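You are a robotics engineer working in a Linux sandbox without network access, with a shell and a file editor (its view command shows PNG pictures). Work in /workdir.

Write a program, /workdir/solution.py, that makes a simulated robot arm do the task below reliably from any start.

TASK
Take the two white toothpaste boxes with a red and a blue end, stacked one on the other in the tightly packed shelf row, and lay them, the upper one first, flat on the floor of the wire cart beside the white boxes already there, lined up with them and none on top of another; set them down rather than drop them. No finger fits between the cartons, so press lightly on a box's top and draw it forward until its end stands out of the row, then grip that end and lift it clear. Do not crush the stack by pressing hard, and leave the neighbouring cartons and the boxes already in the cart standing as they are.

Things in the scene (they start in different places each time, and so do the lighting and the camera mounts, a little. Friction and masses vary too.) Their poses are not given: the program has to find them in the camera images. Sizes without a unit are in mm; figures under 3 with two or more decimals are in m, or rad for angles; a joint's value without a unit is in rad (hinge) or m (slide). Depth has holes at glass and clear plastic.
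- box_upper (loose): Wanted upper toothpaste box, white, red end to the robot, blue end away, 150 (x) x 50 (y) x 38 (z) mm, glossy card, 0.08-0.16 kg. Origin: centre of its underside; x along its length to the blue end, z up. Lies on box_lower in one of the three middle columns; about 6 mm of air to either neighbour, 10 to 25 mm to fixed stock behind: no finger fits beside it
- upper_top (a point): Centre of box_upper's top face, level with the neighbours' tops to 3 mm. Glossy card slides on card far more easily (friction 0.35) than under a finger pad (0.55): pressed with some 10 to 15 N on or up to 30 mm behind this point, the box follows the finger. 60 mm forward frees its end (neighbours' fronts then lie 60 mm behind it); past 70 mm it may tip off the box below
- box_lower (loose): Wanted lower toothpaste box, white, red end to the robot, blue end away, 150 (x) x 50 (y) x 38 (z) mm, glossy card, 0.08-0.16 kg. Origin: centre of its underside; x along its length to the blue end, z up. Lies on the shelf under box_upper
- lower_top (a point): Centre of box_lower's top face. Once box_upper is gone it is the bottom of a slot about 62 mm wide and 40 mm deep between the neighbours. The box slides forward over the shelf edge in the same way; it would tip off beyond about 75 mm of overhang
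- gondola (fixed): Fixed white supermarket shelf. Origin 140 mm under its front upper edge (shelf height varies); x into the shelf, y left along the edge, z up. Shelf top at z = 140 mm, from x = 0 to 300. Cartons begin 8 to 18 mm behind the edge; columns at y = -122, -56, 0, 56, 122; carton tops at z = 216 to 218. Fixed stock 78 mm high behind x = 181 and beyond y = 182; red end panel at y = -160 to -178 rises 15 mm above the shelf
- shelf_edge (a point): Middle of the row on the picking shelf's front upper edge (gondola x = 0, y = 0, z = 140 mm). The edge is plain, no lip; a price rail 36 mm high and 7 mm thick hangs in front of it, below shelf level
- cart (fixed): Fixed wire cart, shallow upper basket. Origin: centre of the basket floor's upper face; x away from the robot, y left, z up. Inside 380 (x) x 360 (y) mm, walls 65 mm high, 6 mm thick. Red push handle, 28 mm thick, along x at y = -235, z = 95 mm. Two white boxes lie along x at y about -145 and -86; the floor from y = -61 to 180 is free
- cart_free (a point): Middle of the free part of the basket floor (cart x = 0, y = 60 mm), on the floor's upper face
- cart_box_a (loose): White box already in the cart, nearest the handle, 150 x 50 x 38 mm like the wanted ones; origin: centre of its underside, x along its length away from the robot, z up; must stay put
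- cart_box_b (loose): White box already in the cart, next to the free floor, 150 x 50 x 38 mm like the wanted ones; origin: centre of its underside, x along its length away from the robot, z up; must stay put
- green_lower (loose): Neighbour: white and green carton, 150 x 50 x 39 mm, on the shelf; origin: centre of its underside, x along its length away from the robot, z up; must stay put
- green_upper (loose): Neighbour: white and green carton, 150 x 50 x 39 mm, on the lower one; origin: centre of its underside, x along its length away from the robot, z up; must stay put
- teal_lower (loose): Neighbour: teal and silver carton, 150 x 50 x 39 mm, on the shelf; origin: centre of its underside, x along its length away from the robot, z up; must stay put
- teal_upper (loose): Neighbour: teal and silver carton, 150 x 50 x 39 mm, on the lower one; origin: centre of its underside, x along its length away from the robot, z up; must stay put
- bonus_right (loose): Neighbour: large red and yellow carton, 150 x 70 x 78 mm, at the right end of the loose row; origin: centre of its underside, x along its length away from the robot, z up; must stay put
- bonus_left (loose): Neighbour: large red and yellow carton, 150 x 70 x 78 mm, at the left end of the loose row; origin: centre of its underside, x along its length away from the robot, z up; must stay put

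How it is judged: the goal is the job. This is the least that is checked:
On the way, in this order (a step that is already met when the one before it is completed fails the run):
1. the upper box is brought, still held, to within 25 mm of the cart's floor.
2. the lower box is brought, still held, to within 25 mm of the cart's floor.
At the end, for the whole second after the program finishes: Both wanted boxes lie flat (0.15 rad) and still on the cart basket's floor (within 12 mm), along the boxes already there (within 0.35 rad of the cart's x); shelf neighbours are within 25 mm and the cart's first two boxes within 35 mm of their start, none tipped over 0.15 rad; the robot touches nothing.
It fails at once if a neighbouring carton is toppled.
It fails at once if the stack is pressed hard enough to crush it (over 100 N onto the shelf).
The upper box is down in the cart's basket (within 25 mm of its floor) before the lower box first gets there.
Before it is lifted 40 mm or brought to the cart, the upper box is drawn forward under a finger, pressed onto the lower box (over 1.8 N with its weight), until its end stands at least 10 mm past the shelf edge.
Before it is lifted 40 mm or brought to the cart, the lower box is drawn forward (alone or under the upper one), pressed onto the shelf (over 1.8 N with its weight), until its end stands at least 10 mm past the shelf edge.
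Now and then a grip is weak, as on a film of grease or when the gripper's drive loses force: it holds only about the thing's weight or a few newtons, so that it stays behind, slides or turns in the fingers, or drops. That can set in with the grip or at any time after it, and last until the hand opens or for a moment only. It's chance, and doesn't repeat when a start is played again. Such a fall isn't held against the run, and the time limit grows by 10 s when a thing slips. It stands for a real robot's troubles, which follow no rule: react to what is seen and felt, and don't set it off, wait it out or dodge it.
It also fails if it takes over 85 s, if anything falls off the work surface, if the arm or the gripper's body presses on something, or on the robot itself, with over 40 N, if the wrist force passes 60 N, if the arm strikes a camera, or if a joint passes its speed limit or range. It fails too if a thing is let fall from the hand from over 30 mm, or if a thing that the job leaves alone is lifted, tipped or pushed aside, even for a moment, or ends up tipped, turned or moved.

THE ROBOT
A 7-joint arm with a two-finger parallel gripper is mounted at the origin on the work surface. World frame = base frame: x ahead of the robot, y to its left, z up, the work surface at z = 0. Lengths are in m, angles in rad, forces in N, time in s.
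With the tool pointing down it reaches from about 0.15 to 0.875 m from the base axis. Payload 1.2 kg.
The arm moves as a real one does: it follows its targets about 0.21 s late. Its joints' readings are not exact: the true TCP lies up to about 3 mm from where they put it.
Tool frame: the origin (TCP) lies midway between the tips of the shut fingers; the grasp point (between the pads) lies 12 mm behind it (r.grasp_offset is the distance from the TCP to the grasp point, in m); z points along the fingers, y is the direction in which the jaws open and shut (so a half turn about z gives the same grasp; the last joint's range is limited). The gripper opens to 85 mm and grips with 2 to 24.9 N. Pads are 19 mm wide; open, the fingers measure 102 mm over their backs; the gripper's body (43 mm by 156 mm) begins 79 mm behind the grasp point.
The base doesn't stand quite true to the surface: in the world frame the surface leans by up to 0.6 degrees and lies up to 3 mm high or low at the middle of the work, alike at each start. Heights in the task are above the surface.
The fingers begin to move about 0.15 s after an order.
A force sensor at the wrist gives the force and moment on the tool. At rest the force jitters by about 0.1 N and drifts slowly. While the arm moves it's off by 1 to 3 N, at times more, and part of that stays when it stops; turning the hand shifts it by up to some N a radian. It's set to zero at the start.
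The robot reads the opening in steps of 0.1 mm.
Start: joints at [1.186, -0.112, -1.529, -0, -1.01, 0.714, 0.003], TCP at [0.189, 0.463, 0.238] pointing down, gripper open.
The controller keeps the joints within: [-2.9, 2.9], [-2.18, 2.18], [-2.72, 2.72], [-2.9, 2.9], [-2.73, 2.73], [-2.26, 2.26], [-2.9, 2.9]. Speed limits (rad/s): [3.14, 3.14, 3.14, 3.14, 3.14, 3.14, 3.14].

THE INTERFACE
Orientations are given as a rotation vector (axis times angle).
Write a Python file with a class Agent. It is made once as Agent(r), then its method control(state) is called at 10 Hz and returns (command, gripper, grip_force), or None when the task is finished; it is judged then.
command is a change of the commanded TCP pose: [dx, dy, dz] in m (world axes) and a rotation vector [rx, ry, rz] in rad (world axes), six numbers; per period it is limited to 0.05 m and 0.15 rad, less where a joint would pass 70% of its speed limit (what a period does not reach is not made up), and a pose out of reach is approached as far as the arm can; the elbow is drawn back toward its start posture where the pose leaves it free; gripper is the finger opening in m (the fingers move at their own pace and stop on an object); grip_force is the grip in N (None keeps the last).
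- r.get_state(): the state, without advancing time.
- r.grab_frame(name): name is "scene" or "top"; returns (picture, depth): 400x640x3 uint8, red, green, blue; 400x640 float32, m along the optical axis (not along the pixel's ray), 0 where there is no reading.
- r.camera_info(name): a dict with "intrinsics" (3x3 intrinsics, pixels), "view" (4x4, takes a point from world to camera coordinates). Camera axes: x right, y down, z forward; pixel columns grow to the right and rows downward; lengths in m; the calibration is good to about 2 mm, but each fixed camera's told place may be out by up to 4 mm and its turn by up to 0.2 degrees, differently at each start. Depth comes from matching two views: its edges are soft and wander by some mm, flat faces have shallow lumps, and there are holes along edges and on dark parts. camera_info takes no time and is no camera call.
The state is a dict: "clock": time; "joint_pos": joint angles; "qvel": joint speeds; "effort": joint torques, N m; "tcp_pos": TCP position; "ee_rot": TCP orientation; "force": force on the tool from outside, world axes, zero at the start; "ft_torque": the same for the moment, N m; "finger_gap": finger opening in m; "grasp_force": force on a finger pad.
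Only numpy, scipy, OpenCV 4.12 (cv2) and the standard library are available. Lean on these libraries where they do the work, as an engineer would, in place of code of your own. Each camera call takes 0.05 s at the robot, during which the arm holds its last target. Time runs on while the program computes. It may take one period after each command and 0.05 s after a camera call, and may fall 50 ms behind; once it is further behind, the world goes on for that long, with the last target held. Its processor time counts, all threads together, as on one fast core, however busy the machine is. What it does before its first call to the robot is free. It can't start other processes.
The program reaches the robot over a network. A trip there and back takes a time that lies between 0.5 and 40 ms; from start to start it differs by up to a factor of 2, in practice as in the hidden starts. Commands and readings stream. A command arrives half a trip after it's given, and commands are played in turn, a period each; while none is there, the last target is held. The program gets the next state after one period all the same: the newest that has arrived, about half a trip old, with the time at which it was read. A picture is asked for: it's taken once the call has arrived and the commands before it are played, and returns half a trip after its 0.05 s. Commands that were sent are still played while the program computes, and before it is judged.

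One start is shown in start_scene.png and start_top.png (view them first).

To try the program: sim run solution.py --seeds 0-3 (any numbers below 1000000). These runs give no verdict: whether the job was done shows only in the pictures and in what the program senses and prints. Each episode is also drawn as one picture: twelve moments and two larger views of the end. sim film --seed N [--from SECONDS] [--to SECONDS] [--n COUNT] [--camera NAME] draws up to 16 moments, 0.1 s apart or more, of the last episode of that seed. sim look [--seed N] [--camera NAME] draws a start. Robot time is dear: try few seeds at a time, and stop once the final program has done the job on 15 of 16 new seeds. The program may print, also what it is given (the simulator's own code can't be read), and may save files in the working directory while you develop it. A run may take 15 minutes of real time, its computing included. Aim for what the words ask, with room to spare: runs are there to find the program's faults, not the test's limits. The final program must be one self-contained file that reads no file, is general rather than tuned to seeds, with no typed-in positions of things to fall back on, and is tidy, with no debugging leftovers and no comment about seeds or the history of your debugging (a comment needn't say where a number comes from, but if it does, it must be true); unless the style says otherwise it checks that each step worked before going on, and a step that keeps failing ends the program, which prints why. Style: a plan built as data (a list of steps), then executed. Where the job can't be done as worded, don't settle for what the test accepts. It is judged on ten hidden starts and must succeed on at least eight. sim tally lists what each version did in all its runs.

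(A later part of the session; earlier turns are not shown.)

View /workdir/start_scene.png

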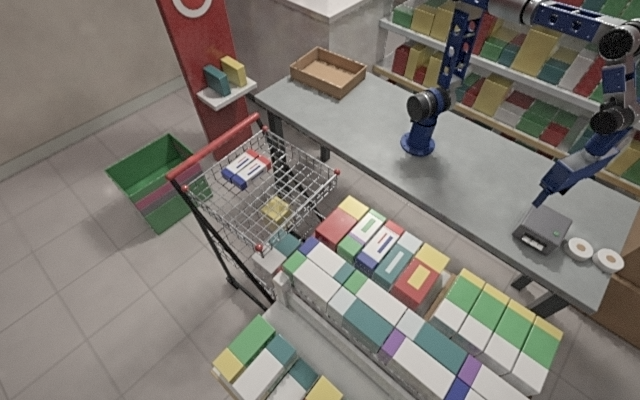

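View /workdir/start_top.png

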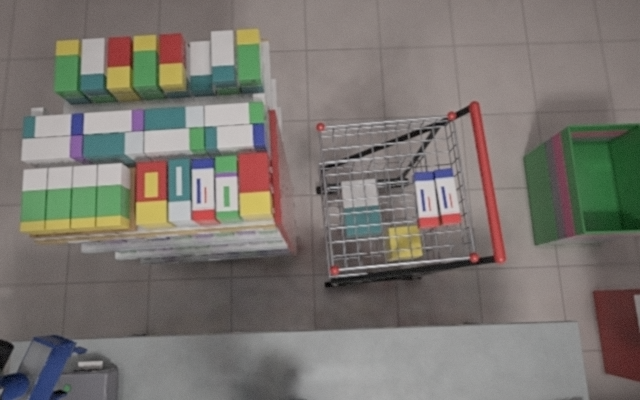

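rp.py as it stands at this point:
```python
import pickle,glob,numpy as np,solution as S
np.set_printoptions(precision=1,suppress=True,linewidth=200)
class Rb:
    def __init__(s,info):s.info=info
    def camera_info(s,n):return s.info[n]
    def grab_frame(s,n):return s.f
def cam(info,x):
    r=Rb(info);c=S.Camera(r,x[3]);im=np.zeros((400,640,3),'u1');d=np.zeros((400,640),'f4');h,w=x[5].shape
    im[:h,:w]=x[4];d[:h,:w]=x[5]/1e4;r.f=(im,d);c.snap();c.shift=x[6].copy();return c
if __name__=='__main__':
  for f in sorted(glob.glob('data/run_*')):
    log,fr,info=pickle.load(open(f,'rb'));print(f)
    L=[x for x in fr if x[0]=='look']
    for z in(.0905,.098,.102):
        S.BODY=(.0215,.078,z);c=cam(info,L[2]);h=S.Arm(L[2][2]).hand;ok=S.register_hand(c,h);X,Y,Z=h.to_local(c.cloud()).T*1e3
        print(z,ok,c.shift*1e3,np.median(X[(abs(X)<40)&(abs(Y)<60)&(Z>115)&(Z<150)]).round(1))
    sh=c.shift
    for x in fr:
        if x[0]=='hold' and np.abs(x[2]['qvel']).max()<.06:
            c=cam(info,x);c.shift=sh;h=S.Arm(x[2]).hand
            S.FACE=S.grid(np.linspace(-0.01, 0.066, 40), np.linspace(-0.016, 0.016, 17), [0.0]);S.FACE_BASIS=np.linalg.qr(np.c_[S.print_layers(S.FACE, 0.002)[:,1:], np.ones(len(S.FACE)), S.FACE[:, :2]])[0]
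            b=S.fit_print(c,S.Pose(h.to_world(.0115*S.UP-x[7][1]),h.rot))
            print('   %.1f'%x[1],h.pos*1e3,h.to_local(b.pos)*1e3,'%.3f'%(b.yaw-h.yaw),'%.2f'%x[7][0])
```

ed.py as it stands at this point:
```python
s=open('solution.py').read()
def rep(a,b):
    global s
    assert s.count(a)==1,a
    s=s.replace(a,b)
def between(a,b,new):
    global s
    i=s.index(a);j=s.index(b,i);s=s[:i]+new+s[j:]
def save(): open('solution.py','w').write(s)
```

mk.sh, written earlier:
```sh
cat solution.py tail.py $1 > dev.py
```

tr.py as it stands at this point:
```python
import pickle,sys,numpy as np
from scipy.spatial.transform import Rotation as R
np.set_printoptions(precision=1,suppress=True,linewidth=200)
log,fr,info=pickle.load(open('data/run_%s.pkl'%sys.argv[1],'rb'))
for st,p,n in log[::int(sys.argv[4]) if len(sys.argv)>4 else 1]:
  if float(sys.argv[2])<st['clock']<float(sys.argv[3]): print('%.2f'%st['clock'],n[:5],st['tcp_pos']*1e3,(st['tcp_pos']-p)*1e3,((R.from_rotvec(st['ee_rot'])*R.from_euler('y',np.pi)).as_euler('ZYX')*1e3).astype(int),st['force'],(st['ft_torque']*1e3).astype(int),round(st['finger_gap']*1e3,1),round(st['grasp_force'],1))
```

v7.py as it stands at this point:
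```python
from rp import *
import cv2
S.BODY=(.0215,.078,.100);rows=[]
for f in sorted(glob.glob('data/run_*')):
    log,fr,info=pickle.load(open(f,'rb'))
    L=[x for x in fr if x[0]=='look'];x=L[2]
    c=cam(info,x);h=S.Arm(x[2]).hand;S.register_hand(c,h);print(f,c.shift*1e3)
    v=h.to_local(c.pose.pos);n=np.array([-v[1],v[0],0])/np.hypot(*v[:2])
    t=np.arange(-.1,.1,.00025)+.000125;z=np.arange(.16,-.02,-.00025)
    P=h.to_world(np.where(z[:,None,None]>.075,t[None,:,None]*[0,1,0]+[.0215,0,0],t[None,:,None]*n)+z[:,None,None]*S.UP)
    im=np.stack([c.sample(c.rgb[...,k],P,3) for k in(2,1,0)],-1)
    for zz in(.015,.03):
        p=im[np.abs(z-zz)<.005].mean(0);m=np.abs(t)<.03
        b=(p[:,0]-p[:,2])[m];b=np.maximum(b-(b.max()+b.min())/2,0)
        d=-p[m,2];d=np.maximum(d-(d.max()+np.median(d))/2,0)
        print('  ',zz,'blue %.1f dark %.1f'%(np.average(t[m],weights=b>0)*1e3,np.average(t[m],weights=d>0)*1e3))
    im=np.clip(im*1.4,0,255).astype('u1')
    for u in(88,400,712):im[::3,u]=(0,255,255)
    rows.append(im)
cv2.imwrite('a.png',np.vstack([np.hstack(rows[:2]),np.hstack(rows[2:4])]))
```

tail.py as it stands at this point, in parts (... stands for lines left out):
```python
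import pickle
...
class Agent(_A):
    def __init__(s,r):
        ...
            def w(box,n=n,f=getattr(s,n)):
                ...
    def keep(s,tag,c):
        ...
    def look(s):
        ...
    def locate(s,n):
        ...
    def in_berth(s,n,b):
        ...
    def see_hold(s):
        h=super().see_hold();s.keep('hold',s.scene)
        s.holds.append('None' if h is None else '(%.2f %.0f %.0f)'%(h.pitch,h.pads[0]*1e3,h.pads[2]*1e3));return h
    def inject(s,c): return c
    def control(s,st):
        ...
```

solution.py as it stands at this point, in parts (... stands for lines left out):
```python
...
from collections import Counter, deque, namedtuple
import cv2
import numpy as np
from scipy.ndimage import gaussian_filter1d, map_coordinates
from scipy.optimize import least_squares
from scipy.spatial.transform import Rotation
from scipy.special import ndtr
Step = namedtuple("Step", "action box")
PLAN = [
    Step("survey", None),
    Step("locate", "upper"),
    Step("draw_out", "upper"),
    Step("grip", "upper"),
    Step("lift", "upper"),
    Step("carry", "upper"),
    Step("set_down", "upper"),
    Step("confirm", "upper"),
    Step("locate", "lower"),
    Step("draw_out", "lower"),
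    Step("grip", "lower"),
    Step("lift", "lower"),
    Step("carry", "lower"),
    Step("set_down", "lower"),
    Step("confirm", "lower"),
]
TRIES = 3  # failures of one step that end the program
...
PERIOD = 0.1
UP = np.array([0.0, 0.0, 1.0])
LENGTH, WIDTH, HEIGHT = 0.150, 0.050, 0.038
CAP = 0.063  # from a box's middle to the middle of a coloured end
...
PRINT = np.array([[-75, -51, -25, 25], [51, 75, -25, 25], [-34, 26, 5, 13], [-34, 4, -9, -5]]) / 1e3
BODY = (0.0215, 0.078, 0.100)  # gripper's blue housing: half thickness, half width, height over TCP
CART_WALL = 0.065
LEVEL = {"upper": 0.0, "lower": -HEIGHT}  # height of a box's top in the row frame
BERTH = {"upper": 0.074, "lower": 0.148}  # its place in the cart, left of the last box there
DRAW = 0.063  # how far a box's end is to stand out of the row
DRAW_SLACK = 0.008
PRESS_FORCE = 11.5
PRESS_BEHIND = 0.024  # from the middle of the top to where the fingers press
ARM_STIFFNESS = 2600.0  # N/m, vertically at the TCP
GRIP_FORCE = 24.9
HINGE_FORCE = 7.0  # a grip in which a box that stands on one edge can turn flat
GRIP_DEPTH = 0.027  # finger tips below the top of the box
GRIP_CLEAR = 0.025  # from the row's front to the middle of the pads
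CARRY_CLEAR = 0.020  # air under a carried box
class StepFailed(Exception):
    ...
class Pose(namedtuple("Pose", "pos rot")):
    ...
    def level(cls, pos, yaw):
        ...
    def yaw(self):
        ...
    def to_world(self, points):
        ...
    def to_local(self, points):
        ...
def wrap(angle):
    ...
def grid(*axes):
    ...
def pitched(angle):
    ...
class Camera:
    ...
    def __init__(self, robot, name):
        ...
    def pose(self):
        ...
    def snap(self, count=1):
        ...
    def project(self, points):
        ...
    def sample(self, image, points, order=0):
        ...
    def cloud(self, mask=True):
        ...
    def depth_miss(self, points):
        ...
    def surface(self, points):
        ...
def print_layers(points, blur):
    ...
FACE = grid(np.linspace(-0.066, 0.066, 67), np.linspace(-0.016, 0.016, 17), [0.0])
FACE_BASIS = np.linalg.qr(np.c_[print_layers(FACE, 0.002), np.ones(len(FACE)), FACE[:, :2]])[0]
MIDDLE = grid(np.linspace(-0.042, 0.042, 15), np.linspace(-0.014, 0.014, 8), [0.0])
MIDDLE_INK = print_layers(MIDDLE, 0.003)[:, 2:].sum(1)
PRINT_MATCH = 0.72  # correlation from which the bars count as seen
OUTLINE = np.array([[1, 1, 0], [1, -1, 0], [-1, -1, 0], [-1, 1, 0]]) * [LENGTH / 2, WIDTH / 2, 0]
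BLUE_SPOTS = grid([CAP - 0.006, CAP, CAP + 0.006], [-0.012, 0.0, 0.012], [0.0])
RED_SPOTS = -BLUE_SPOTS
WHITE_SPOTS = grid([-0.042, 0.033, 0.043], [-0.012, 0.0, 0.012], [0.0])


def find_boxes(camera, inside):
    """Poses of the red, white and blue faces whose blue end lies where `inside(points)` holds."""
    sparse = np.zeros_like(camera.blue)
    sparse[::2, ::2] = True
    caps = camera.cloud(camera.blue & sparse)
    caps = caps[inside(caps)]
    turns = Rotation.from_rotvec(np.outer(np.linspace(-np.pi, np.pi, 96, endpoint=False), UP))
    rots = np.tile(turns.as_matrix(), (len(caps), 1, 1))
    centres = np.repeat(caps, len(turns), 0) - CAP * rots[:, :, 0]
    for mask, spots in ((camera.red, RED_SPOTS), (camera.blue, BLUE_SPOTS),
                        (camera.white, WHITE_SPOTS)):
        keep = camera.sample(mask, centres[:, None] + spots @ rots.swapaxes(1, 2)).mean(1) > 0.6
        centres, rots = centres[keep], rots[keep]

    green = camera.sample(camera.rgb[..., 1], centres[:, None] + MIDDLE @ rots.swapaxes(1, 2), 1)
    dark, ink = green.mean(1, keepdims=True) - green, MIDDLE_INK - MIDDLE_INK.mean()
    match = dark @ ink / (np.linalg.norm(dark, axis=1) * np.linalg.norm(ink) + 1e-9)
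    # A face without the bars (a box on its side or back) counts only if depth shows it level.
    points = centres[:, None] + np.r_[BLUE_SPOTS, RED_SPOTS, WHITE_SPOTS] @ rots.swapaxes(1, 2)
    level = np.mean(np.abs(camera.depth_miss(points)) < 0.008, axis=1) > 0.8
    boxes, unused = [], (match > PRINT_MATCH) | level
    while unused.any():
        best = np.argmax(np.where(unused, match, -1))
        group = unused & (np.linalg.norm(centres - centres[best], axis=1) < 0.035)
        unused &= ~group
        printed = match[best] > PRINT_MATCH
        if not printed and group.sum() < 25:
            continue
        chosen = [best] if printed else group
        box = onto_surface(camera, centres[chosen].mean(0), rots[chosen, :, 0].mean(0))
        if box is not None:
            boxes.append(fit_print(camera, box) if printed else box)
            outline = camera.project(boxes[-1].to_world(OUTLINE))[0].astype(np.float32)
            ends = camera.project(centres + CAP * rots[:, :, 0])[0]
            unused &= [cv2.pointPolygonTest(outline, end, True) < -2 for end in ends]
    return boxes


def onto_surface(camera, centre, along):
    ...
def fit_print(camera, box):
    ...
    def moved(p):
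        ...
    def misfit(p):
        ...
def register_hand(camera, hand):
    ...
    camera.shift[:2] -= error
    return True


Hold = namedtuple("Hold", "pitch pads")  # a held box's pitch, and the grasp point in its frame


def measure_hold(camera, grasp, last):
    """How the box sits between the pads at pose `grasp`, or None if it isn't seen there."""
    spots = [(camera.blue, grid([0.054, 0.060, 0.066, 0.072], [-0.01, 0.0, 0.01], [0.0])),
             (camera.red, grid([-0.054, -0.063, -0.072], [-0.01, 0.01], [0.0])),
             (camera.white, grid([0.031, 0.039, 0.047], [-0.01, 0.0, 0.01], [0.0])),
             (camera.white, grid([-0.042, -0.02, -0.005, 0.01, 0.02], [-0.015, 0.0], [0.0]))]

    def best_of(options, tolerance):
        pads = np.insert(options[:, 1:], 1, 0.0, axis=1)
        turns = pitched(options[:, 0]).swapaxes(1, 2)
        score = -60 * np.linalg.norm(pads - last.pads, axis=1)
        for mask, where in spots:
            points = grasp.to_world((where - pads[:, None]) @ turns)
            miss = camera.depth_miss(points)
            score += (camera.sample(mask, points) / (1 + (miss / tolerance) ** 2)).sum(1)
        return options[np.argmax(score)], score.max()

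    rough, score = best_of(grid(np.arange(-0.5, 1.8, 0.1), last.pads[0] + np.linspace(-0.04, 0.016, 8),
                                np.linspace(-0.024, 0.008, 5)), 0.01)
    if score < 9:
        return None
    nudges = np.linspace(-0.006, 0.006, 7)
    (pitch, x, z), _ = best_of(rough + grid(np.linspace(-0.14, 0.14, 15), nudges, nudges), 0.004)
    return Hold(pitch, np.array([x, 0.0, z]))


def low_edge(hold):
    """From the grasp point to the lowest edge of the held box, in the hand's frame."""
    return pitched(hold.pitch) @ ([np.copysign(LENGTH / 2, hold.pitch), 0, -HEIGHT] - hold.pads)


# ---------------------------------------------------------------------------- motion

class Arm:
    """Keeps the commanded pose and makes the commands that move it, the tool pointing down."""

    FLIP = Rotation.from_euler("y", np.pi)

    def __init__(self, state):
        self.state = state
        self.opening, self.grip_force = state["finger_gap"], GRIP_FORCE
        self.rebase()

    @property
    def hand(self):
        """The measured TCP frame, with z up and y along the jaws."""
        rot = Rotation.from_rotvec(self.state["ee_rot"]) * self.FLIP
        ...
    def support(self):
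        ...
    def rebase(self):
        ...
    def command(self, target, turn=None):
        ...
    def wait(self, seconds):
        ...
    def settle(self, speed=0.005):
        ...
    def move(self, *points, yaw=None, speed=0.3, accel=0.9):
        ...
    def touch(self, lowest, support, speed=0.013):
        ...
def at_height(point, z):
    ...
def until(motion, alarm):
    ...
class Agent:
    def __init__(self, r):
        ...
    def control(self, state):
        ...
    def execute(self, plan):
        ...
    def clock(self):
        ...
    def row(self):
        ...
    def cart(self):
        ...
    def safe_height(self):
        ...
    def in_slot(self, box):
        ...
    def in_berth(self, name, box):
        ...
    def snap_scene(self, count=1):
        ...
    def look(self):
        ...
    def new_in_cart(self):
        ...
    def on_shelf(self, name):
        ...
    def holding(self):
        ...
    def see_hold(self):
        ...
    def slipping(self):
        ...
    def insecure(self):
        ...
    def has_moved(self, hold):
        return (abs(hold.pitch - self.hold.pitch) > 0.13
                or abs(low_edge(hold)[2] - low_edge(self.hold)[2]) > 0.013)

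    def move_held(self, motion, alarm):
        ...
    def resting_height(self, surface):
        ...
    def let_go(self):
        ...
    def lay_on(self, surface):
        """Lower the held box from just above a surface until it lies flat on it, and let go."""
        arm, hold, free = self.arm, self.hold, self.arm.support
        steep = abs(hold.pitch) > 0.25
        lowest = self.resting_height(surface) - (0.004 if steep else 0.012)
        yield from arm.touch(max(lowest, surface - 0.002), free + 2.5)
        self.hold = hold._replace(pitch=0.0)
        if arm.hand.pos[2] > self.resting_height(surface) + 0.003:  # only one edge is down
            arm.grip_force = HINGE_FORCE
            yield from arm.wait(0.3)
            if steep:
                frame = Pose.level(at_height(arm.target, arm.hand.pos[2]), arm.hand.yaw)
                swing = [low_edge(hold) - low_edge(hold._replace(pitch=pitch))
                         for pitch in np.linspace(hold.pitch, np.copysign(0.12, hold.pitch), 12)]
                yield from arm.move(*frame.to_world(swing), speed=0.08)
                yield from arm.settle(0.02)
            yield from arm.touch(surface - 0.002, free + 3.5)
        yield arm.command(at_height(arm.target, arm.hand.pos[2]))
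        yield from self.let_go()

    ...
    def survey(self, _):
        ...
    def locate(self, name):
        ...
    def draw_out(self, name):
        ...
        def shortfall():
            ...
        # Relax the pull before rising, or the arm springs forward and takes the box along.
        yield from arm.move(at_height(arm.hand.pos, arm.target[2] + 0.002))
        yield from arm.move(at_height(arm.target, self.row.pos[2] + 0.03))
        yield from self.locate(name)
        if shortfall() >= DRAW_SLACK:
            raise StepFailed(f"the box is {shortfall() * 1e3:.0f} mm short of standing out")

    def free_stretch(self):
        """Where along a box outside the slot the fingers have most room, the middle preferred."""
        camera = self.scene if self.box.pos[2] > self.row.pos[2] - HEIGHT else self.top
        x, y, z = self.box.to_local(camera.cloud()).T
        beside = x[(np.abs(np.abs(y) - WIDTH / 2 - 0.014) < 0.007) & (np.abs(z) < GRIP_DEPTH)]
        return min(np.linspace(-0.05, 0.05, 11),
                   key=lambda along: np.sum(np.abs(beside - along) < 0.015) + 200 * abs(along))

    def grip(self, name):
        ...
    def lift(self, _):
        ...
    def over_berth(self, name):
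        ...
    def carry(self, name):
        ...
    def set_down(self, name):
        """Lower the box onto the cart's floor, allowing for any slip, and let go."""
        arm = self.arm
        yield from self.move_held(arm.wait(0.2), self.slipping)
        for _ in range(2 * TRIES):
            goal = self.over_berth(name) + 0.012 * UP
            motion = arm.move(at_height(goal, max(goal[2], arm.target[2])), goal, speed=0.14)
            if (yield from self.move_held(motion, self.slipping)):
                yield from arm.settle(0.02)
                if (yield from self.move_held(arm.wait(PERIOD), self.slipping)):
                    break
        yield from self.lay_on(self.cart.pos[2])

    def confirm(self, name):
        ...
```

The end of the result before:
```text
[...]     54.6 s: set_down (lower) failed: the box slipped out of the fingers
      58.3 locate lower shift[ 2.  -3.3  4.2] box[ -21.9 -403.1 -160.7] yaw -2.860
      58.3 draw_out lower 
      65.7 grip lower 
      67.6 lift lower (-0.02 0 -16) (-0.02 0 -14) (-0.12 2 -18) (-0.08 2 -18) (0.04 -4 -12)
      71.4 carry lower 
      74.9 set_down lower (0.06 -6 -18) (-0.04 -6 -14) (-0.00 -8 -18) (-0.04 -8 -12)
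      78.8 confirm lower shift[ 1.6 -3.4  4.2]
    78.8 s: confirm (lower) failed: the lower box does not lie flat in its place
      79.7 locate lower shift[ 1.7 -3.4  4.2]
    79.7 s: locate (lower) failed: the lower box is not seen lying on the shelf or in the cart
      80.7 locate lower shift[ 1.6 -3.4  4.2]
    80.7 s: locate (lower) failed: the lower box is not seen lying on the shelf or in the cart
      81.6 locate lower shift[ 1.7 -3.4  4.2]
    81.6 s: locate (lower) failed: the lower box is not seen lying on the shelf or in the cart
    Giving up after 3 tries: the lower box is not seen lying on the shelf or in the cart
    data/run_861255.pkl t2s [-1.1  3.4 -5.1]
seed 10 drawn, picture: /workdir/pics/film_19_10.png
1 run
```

```bash
cd /workdir; cat > fv.py <<'E'
from rp import *
import sys,cv2
log,fr,info=pickle.load(open('data/run_%s.pkl'%sys.argv[1],'rb'));T=[]
for x in fr:
    if not float(sys.argv[2])<=x[1]<=float(sys.argv[3]):continue
    c=cam(info,x);p=x[2]['tcp_pos']-[0,0,.03] if x[0]=='hold' else np.array([.56,-.28,.03])
    uv=tuple(np.round(c.project(p)[0]));n=70 if x[0]=='hold' else (190 if x[3]=='top' else 110)
    im=cv2.resize(cv2.getRectSubPix(c.rgb.astype('u1'),(n,n),uv),(400,400),interpolation=cv2.INTER_CUBIC)[...,::-1].copy()
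    d=cv2.getRectSubPix(c.depth.astype('f4'),(n,n),uv);dz=cv2.applyColorMap(np.clip((c.project(p)[1]-d)*800+100,0,255).astype('u1'),cv2.COLORMAP_TURBO);dz[d==0]=0
    cv2.putText(im,'%.1f'%x[1],(5,20),0,.7,(0,255,255),2);T.append(np.hstack([im,cv2.resize(dz,(400,400),interpolation=0)]))
T=T[:10];T+=[T[0]*0]*(len(T)%2)
cv2.imwrite(sys.argv[4],np.vstack([np.hstack(T[i:i+2]) for i in range(0,len(T),2)]))
E
python3 fv.py 336782 19.5 22 a.png; python3 fv.py 336782 28 29.5 b.png;python3 fv.py 861255 58 58.5 c.png;python3 fv.py 861255 78 79 d.png; python3 -c "
import cv2,numpy as np;cv2.imwrite('b.png',np.vstack([cv2.imread(n+'.png') for n in 'bcd']))"; python3 tr.py 336782 18.6 26 2
```

View /workdir/a.png

View /workdir/b.png

```text
18.79 carry [577.7 -32.  243.4] [  7.6 105.3   1. ] [85 -4  0] [-1.4 -3.3 -0.4] [-76  -3 -29] 50.1 24.9
18.99 carry [571.2 -95.  241.9] [  3.7 104.2  -0.5] [90  3  1] [-2.8  1.8 -1.5] [187 102 -29] 50.1 24.9
19.19 carry [ 569.8 -163.8  242.3] [ 4.4 85.  -0.1] [88 -3 -3] [-3.3 -3.4 -0.4] [-63 -49 -28] 50.0 24.9
19.39 carry [ 566.8 -220.   242.3] [ 2.6 57.6 -0.1] [99 -3 -2] [-0.8 -2.7  0.6] [-66  -3 -25] 50.0 24.9
19.59 set_d [ 564.1 -261.4  242.2] [ 0.1 20.2 -0.2] [109  -3  -2] [-1.8 -3.  -1.4] [-55  -9 -31] 50.0 24.9
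19.88 set_d [ 563.6 -280.2  242.3] [-0.4  1.3  2.6] [114   0   0] [-1.2 -1.  -1.2] [-15 -22 -23] 50.0 24.9
20.07 set_d [ 564.2 -280.9  242. ] [0.2 0.7 9.7] [116   0   0] [-1.  -1.  -1.5] [  8  -9 -34] 50.0 24.9
20.36 set_d [ 564.9 -281.4  235.4] [0.9 0.1 3.1] [116  -1  -1] [-1.1 -0.6 -1.8] [  5  -7 -23] 50.0 24.9
20.64 set_d [ 564.7 -281.7  232.7] [ 0.7 -0.2 10. ] [115  -1  -1] [-0.7 -1.2 -1.2] [ -1 -28 -31] 50.0 24.9
20.84 set_d [ 564.4 -281.7  228.8] [ 0.4 -0.2 31.1] [115  -1  -1] [-0.4 -0.6 -1.1] [ -1 -15 -23] 50.0 24.9
21.12 set_d [ 563.9 -281.5  210. ] [-0.2  0.1 47.2] [115   0   0] [-1.2 -0.9 -1.1] [  0  -5 -29] 50.0 24.9
21.40 set_d [ 563.4 -281.2  172.1] [-0.6  0.3 48.3] [115   2   1] [-1.7 -1.4 -1.3] [  9  -9 -29] 50.0 24.9
21.60 set_d [ 564.7 -281.9  145.8] [ 0.6 -0.3 59.7] [115  -1   0] [-1.  -1.1 -2. ] [  0  -9 -33] 50.0 24.9
21.88 set_d [ 568.1 -281.9  106.4] [ 4.1 -0.4 50.9] [109  -9  -5] [ 0.9 -0.6  3.5] [ -45 -232  -33] 50.0 24.9
22.16 set_d [ 562.8 -280.9   63.6] [-1.2  0.6 26. ] [112   3   2] [-0.8 -0.9 -0.2] [  3   0 -31] 50.0 24.9
22.36 set_d [ 563.4 -283.1   47.2] [-0.6 -1.6 12.2] [115   0   0] [-0.4 -0.4  0.1] [ 55 -38 -23] 50.0 24.9
22.64 set_d [ 563.2 -283.    36.1] [-0.8 -1.4  1.1] [113   0   0] [-1.  -1.  -0.8] [-44  20 -16] 50.0 24.9
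22.84 set_d [ 563.6 -282.    35.4] [-0.4 -0.5  1.7] [114   0   0] [-1.3 -1.5 -0.3] [-50  26 -18] 50.0 24.9
23.12 set_d [ 563.9 -281.4   34.8] [-0.1  0.1  3.7] [115   0   0] [-1.1 -1.8 -0.7] [-33  15 -11] 50.0 24.9
23.32 set_d [ 564.5 -281.5   32.7] [0.5 0.  4.2] [114  -1   0] [-0.9 -1.1 -0.9] [-12   0 -31] 50.0 24.9
23.52 set_d [ 564.3 -281.4   30.1] [0.3 0.1 4.1] [115   0   0] [-0.4 -1.1 -0.1] [-22   3 -23] 50.0 24.9
23.73 set_d [ 564.2 -281.3   27.5] [0.2 0.2 4.2] [115   0   0] [-0.8 -0.9 -0.5] [-16   4 -23] 50.0 24.9
23.93 set_d [ 564.1 -281.3   24.9] [0.1 0.2 4.2] [115   0   0] [-0.8 -0.7 -0.8] [-16  10 -30] 50.0 24.9
24.12 set_d [ 564.1 -281.3   22.3] [0.1 0.2 4.2] [115   0   0] [-1.4 -1.2 -1. ] [-10   4 -31] 50.0 24.9
24.32 set_d [ 564.1 -281.3   19.7] [0.1 0.2 4.2] [115   0   0] [-0.7 -0.9 -0.5] [-19   7 -23] 50.0 24.9
24.52 set_d [ 564.1 -281.3   17.1] [0.1 0.2 4.2] [115   0   0] [-0.7 -1.1 -1.1] [-17   6 -28] 50.0 24.9
24.73 set_d [ 564.1 -281.3   14.5] [0.1 0.2 4.2] [115   0   0] [-0.8 -0.9 -0.6] [-16   6 -29] 50.0 24.9
24.93 set_d [ 564.1 -281.2   13.1] [0.1 0.3 0. ] [115   0   0] [-1.3 -0.8  1.8] [ -4  -9 -34] 50.1 24.9
25.12 set_d [ 564.3 -281.3   12.2] [ 0.3  0.2 -0.9] [114   0   0] [-1.8 -0.3  4.1] [ 37  86 -23] 49.8 24.9
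25.32 set_d [ 564.8 -281.8   11.4] [ 0.8 -0.2 -1.7] [114  -2  -1] [-1.2 -1.1 -0. ] [  0  -1 -29] 59.5 0.0
25.52 set_d [ 563.1 -281.1   11.3] [ -0.9   0.5 -14. ] [114   2   1] [-0.9 -1.2 -0.1] [  4  -2 -31] 61.9 0.0
25.73 set_d [ 561.  -280.    12.8] [ -3.    1.5 -35.1] [114   6   4] [-0.3 -1.4 -1. ] [  0   6 -27] 62.0 0.0
25.93 set_d [ 563.2 -281.1   32.4] [ -0.8   0.4 -27.7] [114   1   1] [-0.7 -0.7 -0.3] [ -1   0 -26] 62.0 0.0
```

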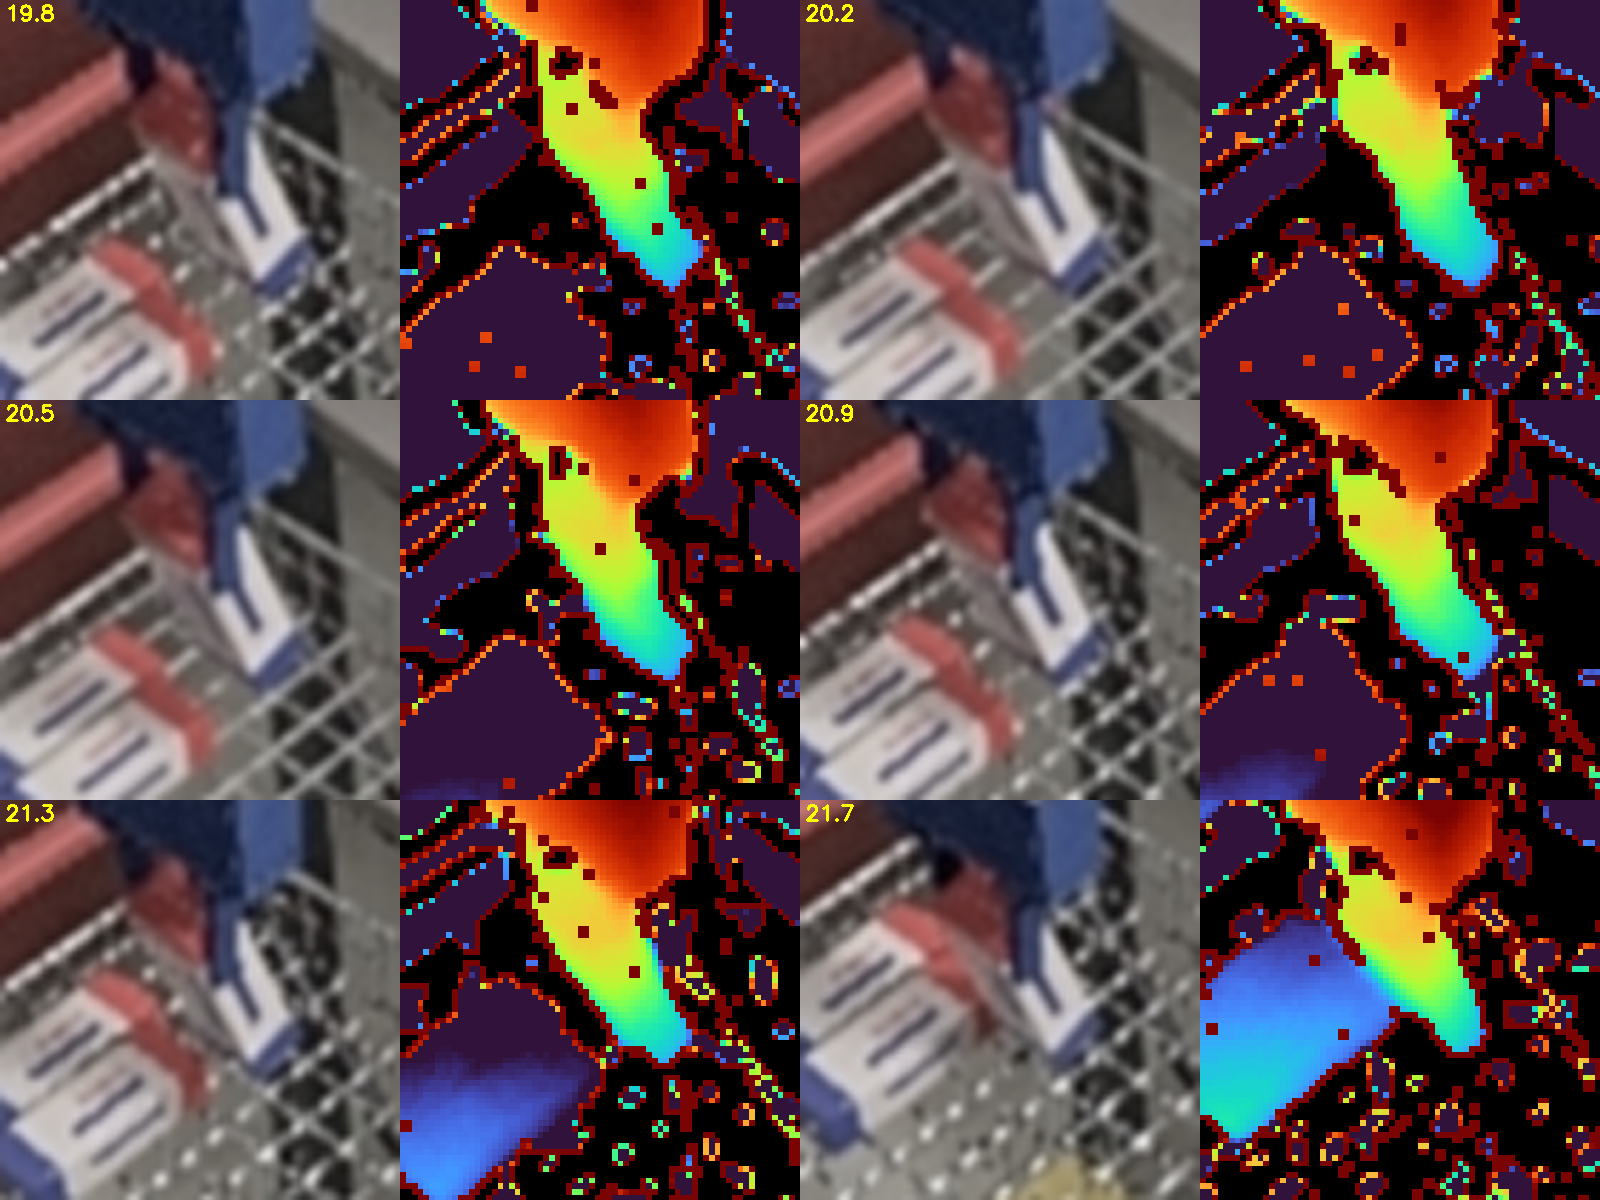

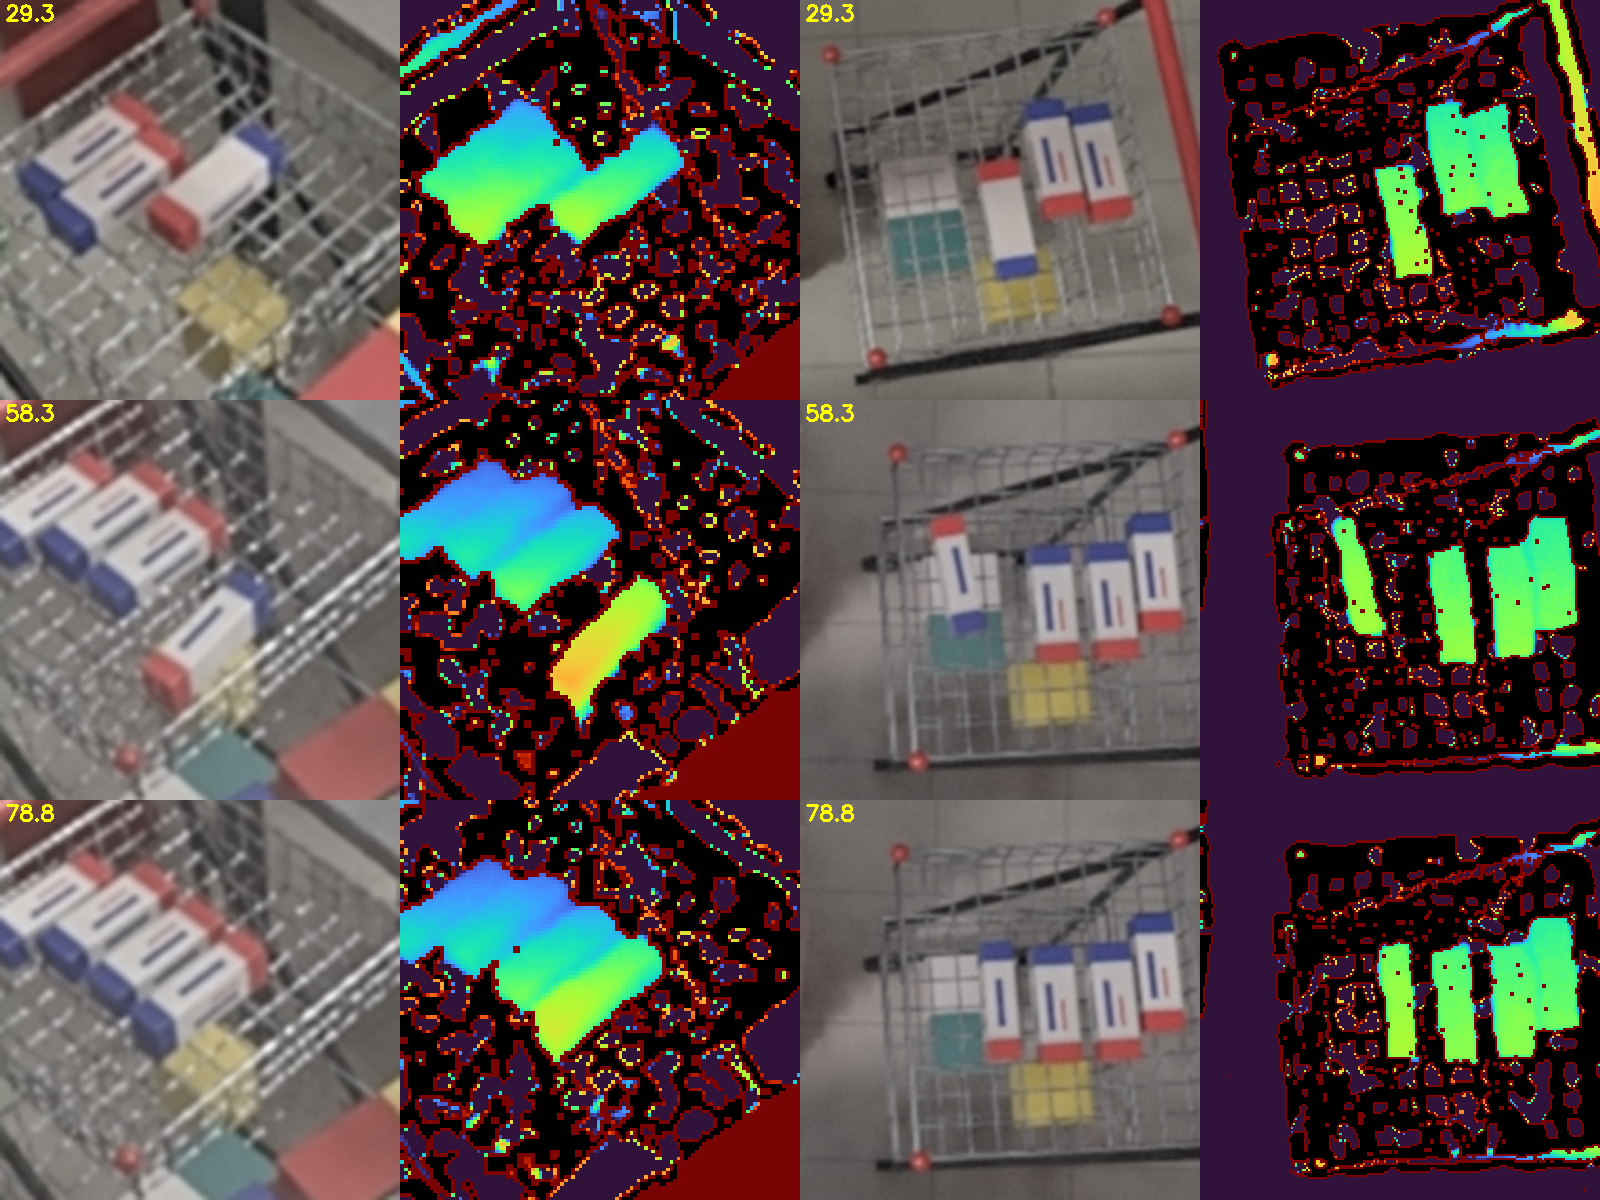

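```bash
cd /workdir; python3 - <<'E'
from ed import *
between("def measure_hold","# ---------------------------------------------------------------------------- motion",'''def measure_hold(camera, grasp, last):
    """How the box sits between the pads at pose `grasp`, or None if it isn't seen there."""
    near_side = np.copysign(WIDTH / 2, grasp.to_local(camera.pose.pos)[1])

    def band(*xs):
        """Spots across the top and the side that faces the camera."""
        return np.r_[grid(xs, [-0.015, 0.0, 0.016], [0.0]), grid(xs, [near_side], [-0.008, -0.03])]

    spots = [(camera.blue, band(0.055, 0.063, 0.071)), (camera.red, band(-0.056, -0.07)),
             (camera.white, band(-0.042, -0.015, 0.01, 0.033, 0.046))]

    def best_of(options, tolerance):
        pads = np.insert(options[:, 1:], 1, 0.0, axis=1)
        turns = pitched(options[:, 0]).swapaxes(1, 2)
        score = -60 * np.linalg.norm(pads - last.pads, axis=1)
        for mask, where in spots:
            points = grasp.to_world((where - pads[:, None]) @ turns)
            miss = camera.depth_miss(points)
            score += (camera.sample(mask, points) / (1 + (miss / tolerance) ** 2)).sum(1)
        return options[np.argmax(score)], score.max()

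    slides = last.pads[0] + np.linspace(-0.04, 0.02, 7)
    rough, score = best_of(grid(np.arange(-1.2, 2.5, 0.12), slides, np.linspace(-0.026, 0.004, 4)), 0.01)
    if score < 9:
        return None
    nudges = np.linspace(-0.006, 0.006, 7)
    (pitch, x, z), _ = best_of(rough + grid(np.linspace(-0.14, 0.14, 15), nudges, nudges), 0.004)
    return Hold(pitch, np.array([x, 0.0, z]))


def low_edge(hold):
    """From the grasp point to the low end's bottom edge as it meets a floor, in the hand's frame.

    A box that hangs past the vertical lands on its top edge and rolls over its end face.
    """
    end = np.copysign(LENGTH / 2, hold.pitch)
    if hold.pitch > np.pi / 2:
        return pitched(hold.pitch) @ ([end, 0, 0] - hold.pads) - [HEIGHT, 0, 0]
    return pitched(hold.pitch) @ ([end, 0, -HEIGHT] - hold.pads)


''')
rep('''        yield from self.move_held(arm.wait(0.2), self.slipping)
''','''        yield from arm.wait(0.3)
        yield from self.move_held(arm.wait(PERIOD), self.slipping)
        free = arm.support
''')
rep('''            if (yield from self.move_held(motion, self.slipping)):''','''            if (yield from self.move_held(motion, lambda: arm.support > free + 5 or self.slipping())):''')
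save()
E
cat > v8.py <<'E'
from rp import *
import time
for f in sorted(glob.glob('data/run_*')):
    log,fr,info=pickle.load(open(f,'rb'));print(f)
    for x in fr:
        if x[0]=='hold':
            c=cam(info,x);h=S.Arm(x[2]).hand;b=[l[0] for l in log if l[0]['clock']<x[1]-.02][-1];t=time.process_time()
            r=S.measure_hold(c,S.Pose.level((h.pos+b['tcp_pos'])/2+.0115*S.UP,h.yaw),S.Hold(*x[7]))
            print('%.1f'%x[1],r and '(%.2f %.0f %.0f)'%(r.pitch,r.pads[0]*1e3,r.pads[2]*1e3),end='; ')
    print(time.process_time()-t)
E
OMP_NUM_THREADS=1 python3 v8.py
sed 's/^        printed = match\[best\] > PRINT_MATCH/&;print("   ",centres[best]*1e3,match[best].round(2),group.sum(),rots[best,:,0])/' solution.py > sdbg.py
cat > v9.py <<'E'
from rp import *
import sdbg
for f,ts in(('336782',(29.3,30.2)),('861255',(58.3,78.8,79.7))):
    log,fr,info=pickle.load(open('data/run_%s.pkl'%f,'rb'))
    for x in fr:
        if x[3]=='top' and min(abs(x[1]-t) for t in ts)<.1:
            print(f,x[1]);c=cam(info,x)
            for b in sdbg.find_boxes(c,lambda p:(p[:,1]<0)&(p[:,2]>0)&(p[:,0]>.3)):print(b.pos*1e3,round(b.yaw,2))
E
python3 v9.py
```

```text
data/run_336782.pkl
15.6 (-0.00 -36 -16); 16.0 (0.04 -38 -16); 16.4 (0.02 -36 -16); 16.8 (-0.00 -42 -16); 17.1 (0.02 -38 -16); 17.5 (-0.00 -40 -16); 17.9 (-0.00 -40 -14); 19.8 (1.88 -44 -14); 20.2 (1.80 -42 -12); 20.5 (1.84 -38 -12); 20.9 (1.86 -40 -14); 21.3 (1.86 -38 -14); 21.7 (1.84 -40 -12); 22.1 (2.26 -30 -12); 22.4 (-1.24 -38 -12); 22.9 (-1.22 -32 -14); 0.010859574000000038
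data/run_861255.pkl
16.0 (-0.00 -41 -16); 16.4 (-0.00 -37 -14); 16.8 (-0.00 -37 -16); 17.2 (0.02 -39 -18); 17.6 (0.04 -39 -18); 18.0 (-0.00 -37 -16); 18.4 (0.16 -39 -16); 18.8 (0.16 -39 -16); 29.5 (-0.02 0 -14); 29.9 (-0.04 -2 -12); 30.3 (0.02 0 -18); 30.7 (-0.02 0 -14); 31.1 (0.02 0 -16); 33.1 (-0.04 -2 -14); 33.5 (-0.02 0 -14); 33.9 (0.12 2 -20); 34.3 (0.04 -2 -16); 34.7 (-0.08 0 -12); 35.1 (-0.04 0 -14); 35.8 (0.08 -2 -16); 46.2 (-0.00 -41 -16); 46.6 (-0.00 -39 -14); 47.0 (-0.00 -35 -14); 47.4 (-0.02 -35 -14); 47.8 (-0.00 -35 -16); 48.2 (0.02 -35 -18); 48.6 (-0.00 -37 -16); 49.0 (0.02 -41 -18); 49.4 (0.02 -41 -18); 49.8 (-0.00 -37 -16); 51.8 (-0.02 -37 -14); 52.2 (1.44 -37 -16); 52.6 None; 53.0 None; 65.9 (-0.12 0 -16); 66.3 (-0.02 4 -12); 66.7 (-0.10 -2 -14); 67.1 (0.04 0 -10); 67.5 (0.02 0 -12); 71.6 (-0.02 -4 -12); 72.0 (0.08 -8 -20); 72.4 (-0.06 -6 -14); 73.2 (-0.06 -6 -12); 0.01101666499999987
336782 29.2583
    [ 605.3 -407.4   50.7] 0.94 50 [1.  0.1 0. ]
    [ 614.6 -350.8   44.9] 0.91 40 [1.  0.1 0. ]
    [ 532.2 -277.7   47.7] 0.18 8 [-1.  -0.2  0. ]
[ 602.4 -408.8   50.4] 0.13
[ 610.5 -350.7   49.7] 0.11
336782 30.1583
    [ 605.4 -409.8   47.9] 0.94 57 [1.  0.1 0. ]
    [ 614.4 -350.8   45.4] 0.9 57 [1.  0.1 0. ]
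    [ 533.  -276.6   48.1] 0.2 9 [-1.  -0.1  0. ]
[ 602.5 -409.2   49.7] 0.13
[ 610.6 -351.    49.1] 0.1
861255 58.3167
    [ 600.3 -480.7   47.4] 0.95 37 [1.  0.1 0. ]
    [ 556.5 -347.7   52.7] 0.94 25 [1.  0.1 0. ]
    [ 561.2 -425.    43. ] 0.87 39 [1.  0.2 0. ]
    [ 584.7 -218.6   58.8] 0.81 9 [-1.  -0.2  0. ]
[ 600.5 -480.1   47.7] 0.08
[ 555.4 -348.7   47. ] 0.08
[ 561.9 -423.1   47.7] 0.09
[ 587.1 -217.2   59.5] -2.93
861255 78.775
    [ 601.3 -482.7   41.7] 0.95 61 [1.  0.1 0. ]
    [ 556.6 -348.4   50.1] 0.93 26 [1.  0.1 0. ]
    [ 560.6 -424.8   43.9] 0.87 34 [1.  0.2 0. ]
    [ 553.1 -273.    55.1] -0.18 1 [1.  0.1 0. ]
[ 600.3 -480.5   46.9] 0.08
[ 555.  -348.9   46.8] 0.08
[ 561.4 -423.1   47.9] 0.09
861255 79.7167
    [ 601.  -482.1   43.4] 0.95 42 [1.  0.1 0. ]
    [ 556.8 -348.4   49.5] 0.94 27 [1.  0.1 0. ]
    [ 564.3 -421.9   49.1] 0.86 25 [1. 0. 0.]
[ 600.1 -479.9   48.4] 0.08
[ 555.2 -348.9   46.3] 0.08
[ 561.3 -422.6   49.2] 0.09
```

```bash
cd /workdir; python3 - <<'E'
from ed import *
rep('''def find_boxes(camera, inside):
    """Poses of the red, white and blue faces whose blue end lies where `inside(points)` holds."""''','''def find_boxes(camera, inside, any_face=False):
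    """Poses of the red, white and blue faces whose blue end lies where `inside(points)` holds.

    With `any_face`, a level face counts even without the top's print: a box on its side or back.
    """''')
between("    # A face without the bars","    while unused.any()",'''    points = centres[:, None] + MIDDLE @ rots.swapaxes(1, 2)
    level = np.mean(np.abs(camera.depth_miss(points)) < 0.01, axis=1) > 0.8
    boxes, unused = [], (match > PRINT_MATCH) | (level & any_face)
''')
rep('''    green = camera.sample(camera.rgb[..., 1], centres[:, None] + MIDDLE @ rots.swapaxes(1, 2), 1)''','''    middles = centres[:, None] + MIDDLE @ rots.swapaxes(1, 2)
    green = camera.sample(camera.rgb[..., 1], middles, 1)''')
rep('''    points = centres[:, None] + MIDDLE @ rots.swapaxes(1, 2)
    level = np.mean(np.abs(camera.depth_miss(points))''','''    level = np.mean(np.abs(camera.depth_miss(middles))''')
rep("group.sum() < 25","group.sum() < 8")
rep("(abs(hold.pitch - self.hold.pitch) > 0.13","(abs(hold.pitch - self.hold.pitch) > 0.2")
for n in('upper','lower'): rep('''    Step("grip", "%s"),'''%n,'''    Step("tip_flat", "%s"),\n    Step("grip", "%s"),'''%(n,n))
rep('''    def free_stretch(self):''','''    def tip_flat(self, name):
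        """If a fall has left the box on its narrow side in the cart, drag its top over sideways."""
        def on_side():
            height = self.cart.to_local(self.box.pos)[2]
            return abs(height - WIDTH) < 0.006 and self.box.rot[2, 2] > np.cos(0.1)

        if not on_side():
            return
        arm, box = self.arm, self.box
        free_middle = self.cart.to_world([0, BERTH[name] / 2 + 0.11, 0])
        sideways = box.rot[:, 1] * np.sign(box.to_local(free_middle)[1])
        spot = box.pos + 0.008 * sideways
        yield from arm.move(at_height(arm.target, self.safe_height),
                            at_height(spot, self.safe_height), yaw=wrap(2 * box.yaw) / 2)
        yield from arm.move(spot + 0.008 * UP)
        yield from arm.settle(0.02)
        if (yield from arm.touch(spot[2] - 0.01, arm.support + 2.5)):
            yield arm.command(arm.hand.pos - 0.001 * UP)
            yield from arm.move(arm.target + 0.055 * sideways - 0.003 * UP, speed=0.04)
        yield from self.locate(name)
        if on_side():
            raise StepFailed("the box still lies on its narrow side")

    def free_stretch(self):''')
save()
E
sed 's/^        printed = match\[best\] > PRINT_MATCH/&;print("   ",centres[best]*1e3,match[best].round(2),group.sum(),rots[best,:,0])/' solution.py > sdbg.py; sed -i 's/(p\[:,0\]>.3))/(p[:,0]>.3),True)/' v9.py; python3 v9.py
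(cat inj.py; echo "FAULTS=[('carry upper',past,'weak'),('lift lower',lambda s:s.clock-s.t0>1.0,'weak')]")>f.py; sh mk.sh f.py; sim run dev.py --seeds 9 | uniq | cut -c1-330
(cat inj.py; echo "FAULTS=[('set_down lower',lambda s:s.clock-s.t0>.15,'swingdrop')]")>f.py; sh mk.sh f.py; sim run dev.py --seeds 10 | uniq | cut -c1-330
```

```text
336782 29.2583
    [ 605.3 -407.4   50.7] 0.94 227 [1.  0.1 0. ]
    [ 614.6 -350.8   44.9] 0.91 146 [1.  0.1 0. ]
    [ 532.2 -277.7   47.7] 0.18 76 [-1.  -0.2  0. ]
[ 602.4 -408.8   50.4] 0.13
[ 610.5 -350.7   49.7] 0.11
[ 533.6 -279.3   48.4] -3.02
336782 30.1583
    [ 605.4 -409.8   47.9] 0.94 198 [1.  0.1 0. ]
    [ 614.4 -350.8   45.4] 0.9 157 [1.  0.1 0. ]
    [ 530.4 -283.7   51. ] 0.2 66 [-1.  -0.3  0. ]
[ 602.5 -409.2   49.7] 0.13
[ 610.6 -351.    49.1] 0.1
[ 534.2 -280.1   49.9] -3.04
861255 58.3167
    [ 600.3 -480.7   47.4] 0.95 153 [1.  0.1 0. ]
    [ 556.5 -347.7   52.7] 0.94 106 [1.  0.1 0. ]
    [ 561.2 -425.    43. ] 0.87 143 [1.  0.2 0. ]
    [ 584.7 -218.6   58.8] 0.81 41 [-1.  -0.2  0. ]
[ 600.5 -480.1   47.7] 0.08
[ 555.4 -348.7   47. ] 0.08
[ 561.9 -423.1   47.7] 0.09
[ 587.1 -217.2   59.5] -2.93
861255 78.775
    [ 601.3 -482.7   41.7] 0.95 153 [1.  0.1 0. ]
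    [ 556.6 -348.4   50.1] 0.93 112 [1.  0.1 0. ]
    [ 560.6 -424.8   43.9] 0.87 166 [1.  0.2 0. ]
    [ 558.3 -278.    57.6] 0.34 34 [1.  0.1 0. ]
[ 600.3 -480.5   46.9] 0.08
[ 555.  -348.9   46.8] 0.08
[ 561.4 -423.1   47.9] 0.09
[ 552.9 -271.9   59.1] 0.07
861255 79.7167
    [ 601.  -482.1   43.4] 0.95 123 [1.  0.1 0. ]
    [ 556.8 -348.4   49.5] 0.94 120 [1.  0.1 0. ]
    [ 564.3 -421.9   49.1] 0.86 150 [1. 0. 0.]
    [ 558.  -274.6   59.7] 0.04 16 [ 1.  -0.1  0. ]
[ 600.1 -479.9   48.4] 0.08
[ 555.2 -348.9   46.3] 0.08
[ 561.3 -422.6   49.2] 0.09
[ 552.3 -272.3   59.5] 0.0
seed 9: stopped at 95.01 s: out of time (95.01 s, 0.57 s of it while the program computed)
  peaks (forces smoothed over 0.04 s; joint_speed as a share of its limit): {'wrist_N': 12.91, 'joint_speed': 0.38}
  printed:
      0.1 survey None 
      3.4 locate upper shift[ 1.3 -4.4 -0.3] box[-0.2 -0.1 -0.5] yaw 0.003
      11.9 locate upper shift[ 0.3 -4.6 -1.2] box[-61.5   0.   -0.2] yaw 0.001
      11.9 tip_flat upper 
      15.5 grip upper 
      17.0 lift upper (-0.00 -42 -16) (0.04 -38 -16) (-0.00 -38 -14) (-0.00 -38 -16)
    INJECT weak 18.7417
      19.6 carry upper (0.02 -42 -16) (0.02 -38 -16) (-0.02 -36 -14)
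      31.8 set_down upper (1.86 -40 -14) (1.88 -44 -14) (1.84 -42 -14) (1.84 -42 -12) (1.84 -46 -10) (1.80 -42 -12) (1.80 -36 -14) (1.78 -26 -12) (1.76 -38 -12) (1.76 -44 -12) (1.82 -44 -12)
      35.1 confirm upper shift[ 0.4 -4.6 -1.2] berth[-30.4   0.2  -2.3] -0.004
    35.1 s: confirm (upper) failed: the upper box does not lie flat in its place
      36.0 locate upper shift[ 0.4 -4.7 -1.2] box[ -88.4 -422.  -161.1] yaw 0.046
      36.0 draw_out upper 
      36.0 tip_flat upper 
      41.6 grip upper 
      46.5 lift upper (-0.02 0 -12) (-0.00 -2 -10) (0.08 0 -14) (-0.08 -2 -6) (-0.00 0 -10)
    46.5 s: lift (upper) failed: the grip did not hold, so the box was put back
      49.9 locate upper shift[ 0.3 -4.6 -1.2] box[ -88.1 -421.5 -163.9] yaw 0.050
      49.9 draw_out upper 
      49.9 tip_flat upper 
      55.5 grip upper 
      57.6 lift upper (-0.00 0 -12) (0.02 2 -12) (0.06 -4 -14) (-0.02 0 -12) (-0.08 -2 -10) (-0.06 -6 -12)
      58.1 carry upper 
      63.5 set_down upper (-0.00 0 -14) (-0.04 0 -14) (-0.04 0 -14) (-0.12 -4 -8) (-0.00 0 -14) (-0.02 2 -12)
      67.2 confirm upper shift[ 0.4 -4.8 -1.2] berth[ 0.2  0.4 -0.9] -0.005
      67.2 locate lower box[-62.8  -0.4 -38.6] yaw 0.012
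      67.2 draw_out lower 
      67.2 tip_flat lower 
      71.2 grip lower 
    INJECT weak 72.2417
      76.2 lift lower (-0.00 -41 -16) (0.02 -37 -16) (0.02 -37 -16) (0.58 -35 -14) (0.72 -37 -10)
    76.2 s: lift (lower) failed: the grip did not hold, so the box was put back
      78.5 locate lower shift[ 0.4 -4.8 -1.2] box[-60.2   1.8 -38. ] yaw 0.007
      78.5 draw_out lower 
      78.5 tip_flat lower 
      82.4 grip lower 
      84.6 lift lower (0.02 -38 -16) (0.04 -40 -16) (-0.00 -44 -14) (0.04 -36 -16) (0.02 -36 -16) (0.02 -42 -16)
      87.1 carry lower (0.02 -40 -16) (-0.04 -40 -12) (0.02 -40 -16)
      92.4 set_down lower (0.02 -42 -16) (-0.00 -38 -16) (-0.00 -44 -16) (-0.02 -44 -16) (-0.06 -42 -12) (0.02 -42 -16) (-0.00 -44 -14)
      94.9 confirm lower 
seed 9 drawn, picture: /workdir/pics/film_20_9.png
1 run
seed 10: ran (50.15 s, 0.47 s of it while the program computed)
  peaks (forces smoothed over 0.04 s; joint_speed as a share of its limit): {'wrist_N': 12.04, 'joint_speed': 0.29}
  printed:
      0.1 survey None 
      3.3 locate upper shift[ 0.4 -3.8  2.5] box[-0.3 -0.2 -0.1] yaw 0.003
      12.2 locate upper shift[ 1.8 -3.4  4.2] box[-62.5   0.7  -0.5] yaw -0.025
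      12.2 tip_flat upper 
      15.9 grip upper 
      17.5 lift upper (0.04 -35 -18) (-0.00 -39 -14) (0.02 -37 -16) (0.02 -39 -18)
      20.9 carry upper (-0.00 -37 -16) (-0.00 -39 -16) (-0.00 -37 -16) (-0.00 -39 -16) (-0.00 -37 -16)
      26.3 set_down upper (-0.00 -43 -16) (-0.02 -39 -16) (0.04 -39 -20) (-0.04 -41 -14) (-0.02 -41 -16) (-0.02 -37 -14) (0.06 -41 -20)
      30.4 confirm upper shift[ 1.8 -3.4  4.2] berth[ 1.3  0.  -1.3] -0.007
      30.4 locate lower box[-63.4   0.8 -38.7] yaw -0.023
      30.4 draw_out lower 
      30.4 tip_flat lower 
      34.4 grip lower 
      36.7 lift lower (-0.02 -41 -14) (-0.00 -37 -14) (0.02 -37 -14) (-0.00 -39 -14) (0.02 -37 -18) (0.02 -37 -18)
      40.0 carry lower (-0.00 -39 -16) (-0.00 -35 -16) (-0.00 -35 -16) (-0.00 -37 -16)
    INJECT swingdrop 40.15
      43.2 set_down lower (1.00 -37 -18) (1.46 -49 -12) None None
    43.2 s: set_down (lower) failed: the box slipped out of the fingers
      46.8 locate lower shift[ 1.7 -3.5  4.2]
    46.8 s: locate (lower) failed: the lower box is not seen lying on the shelf or in the cart
      47.8 locate lower shift[ 1.8 -3.4  4.2]
    47.8 s: locate (lower) failed: the lower box is not seen lying on the shelf or in the cart
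      48.8 locate lower shift[ 1.8 -3.4  4.2]
    48.8 s: locate (lower) failed: the lower box is not seen lying on the shelf or in the cart
    Giving up after 3 tries: the lower box is not seen lying on the shelf or in the cart
    data/run_861255.pkl t2s [-1.1  3.4 -5.1]
seed 10 drawn, picture: /workdir/pics/film_21_10.png
1 run
```

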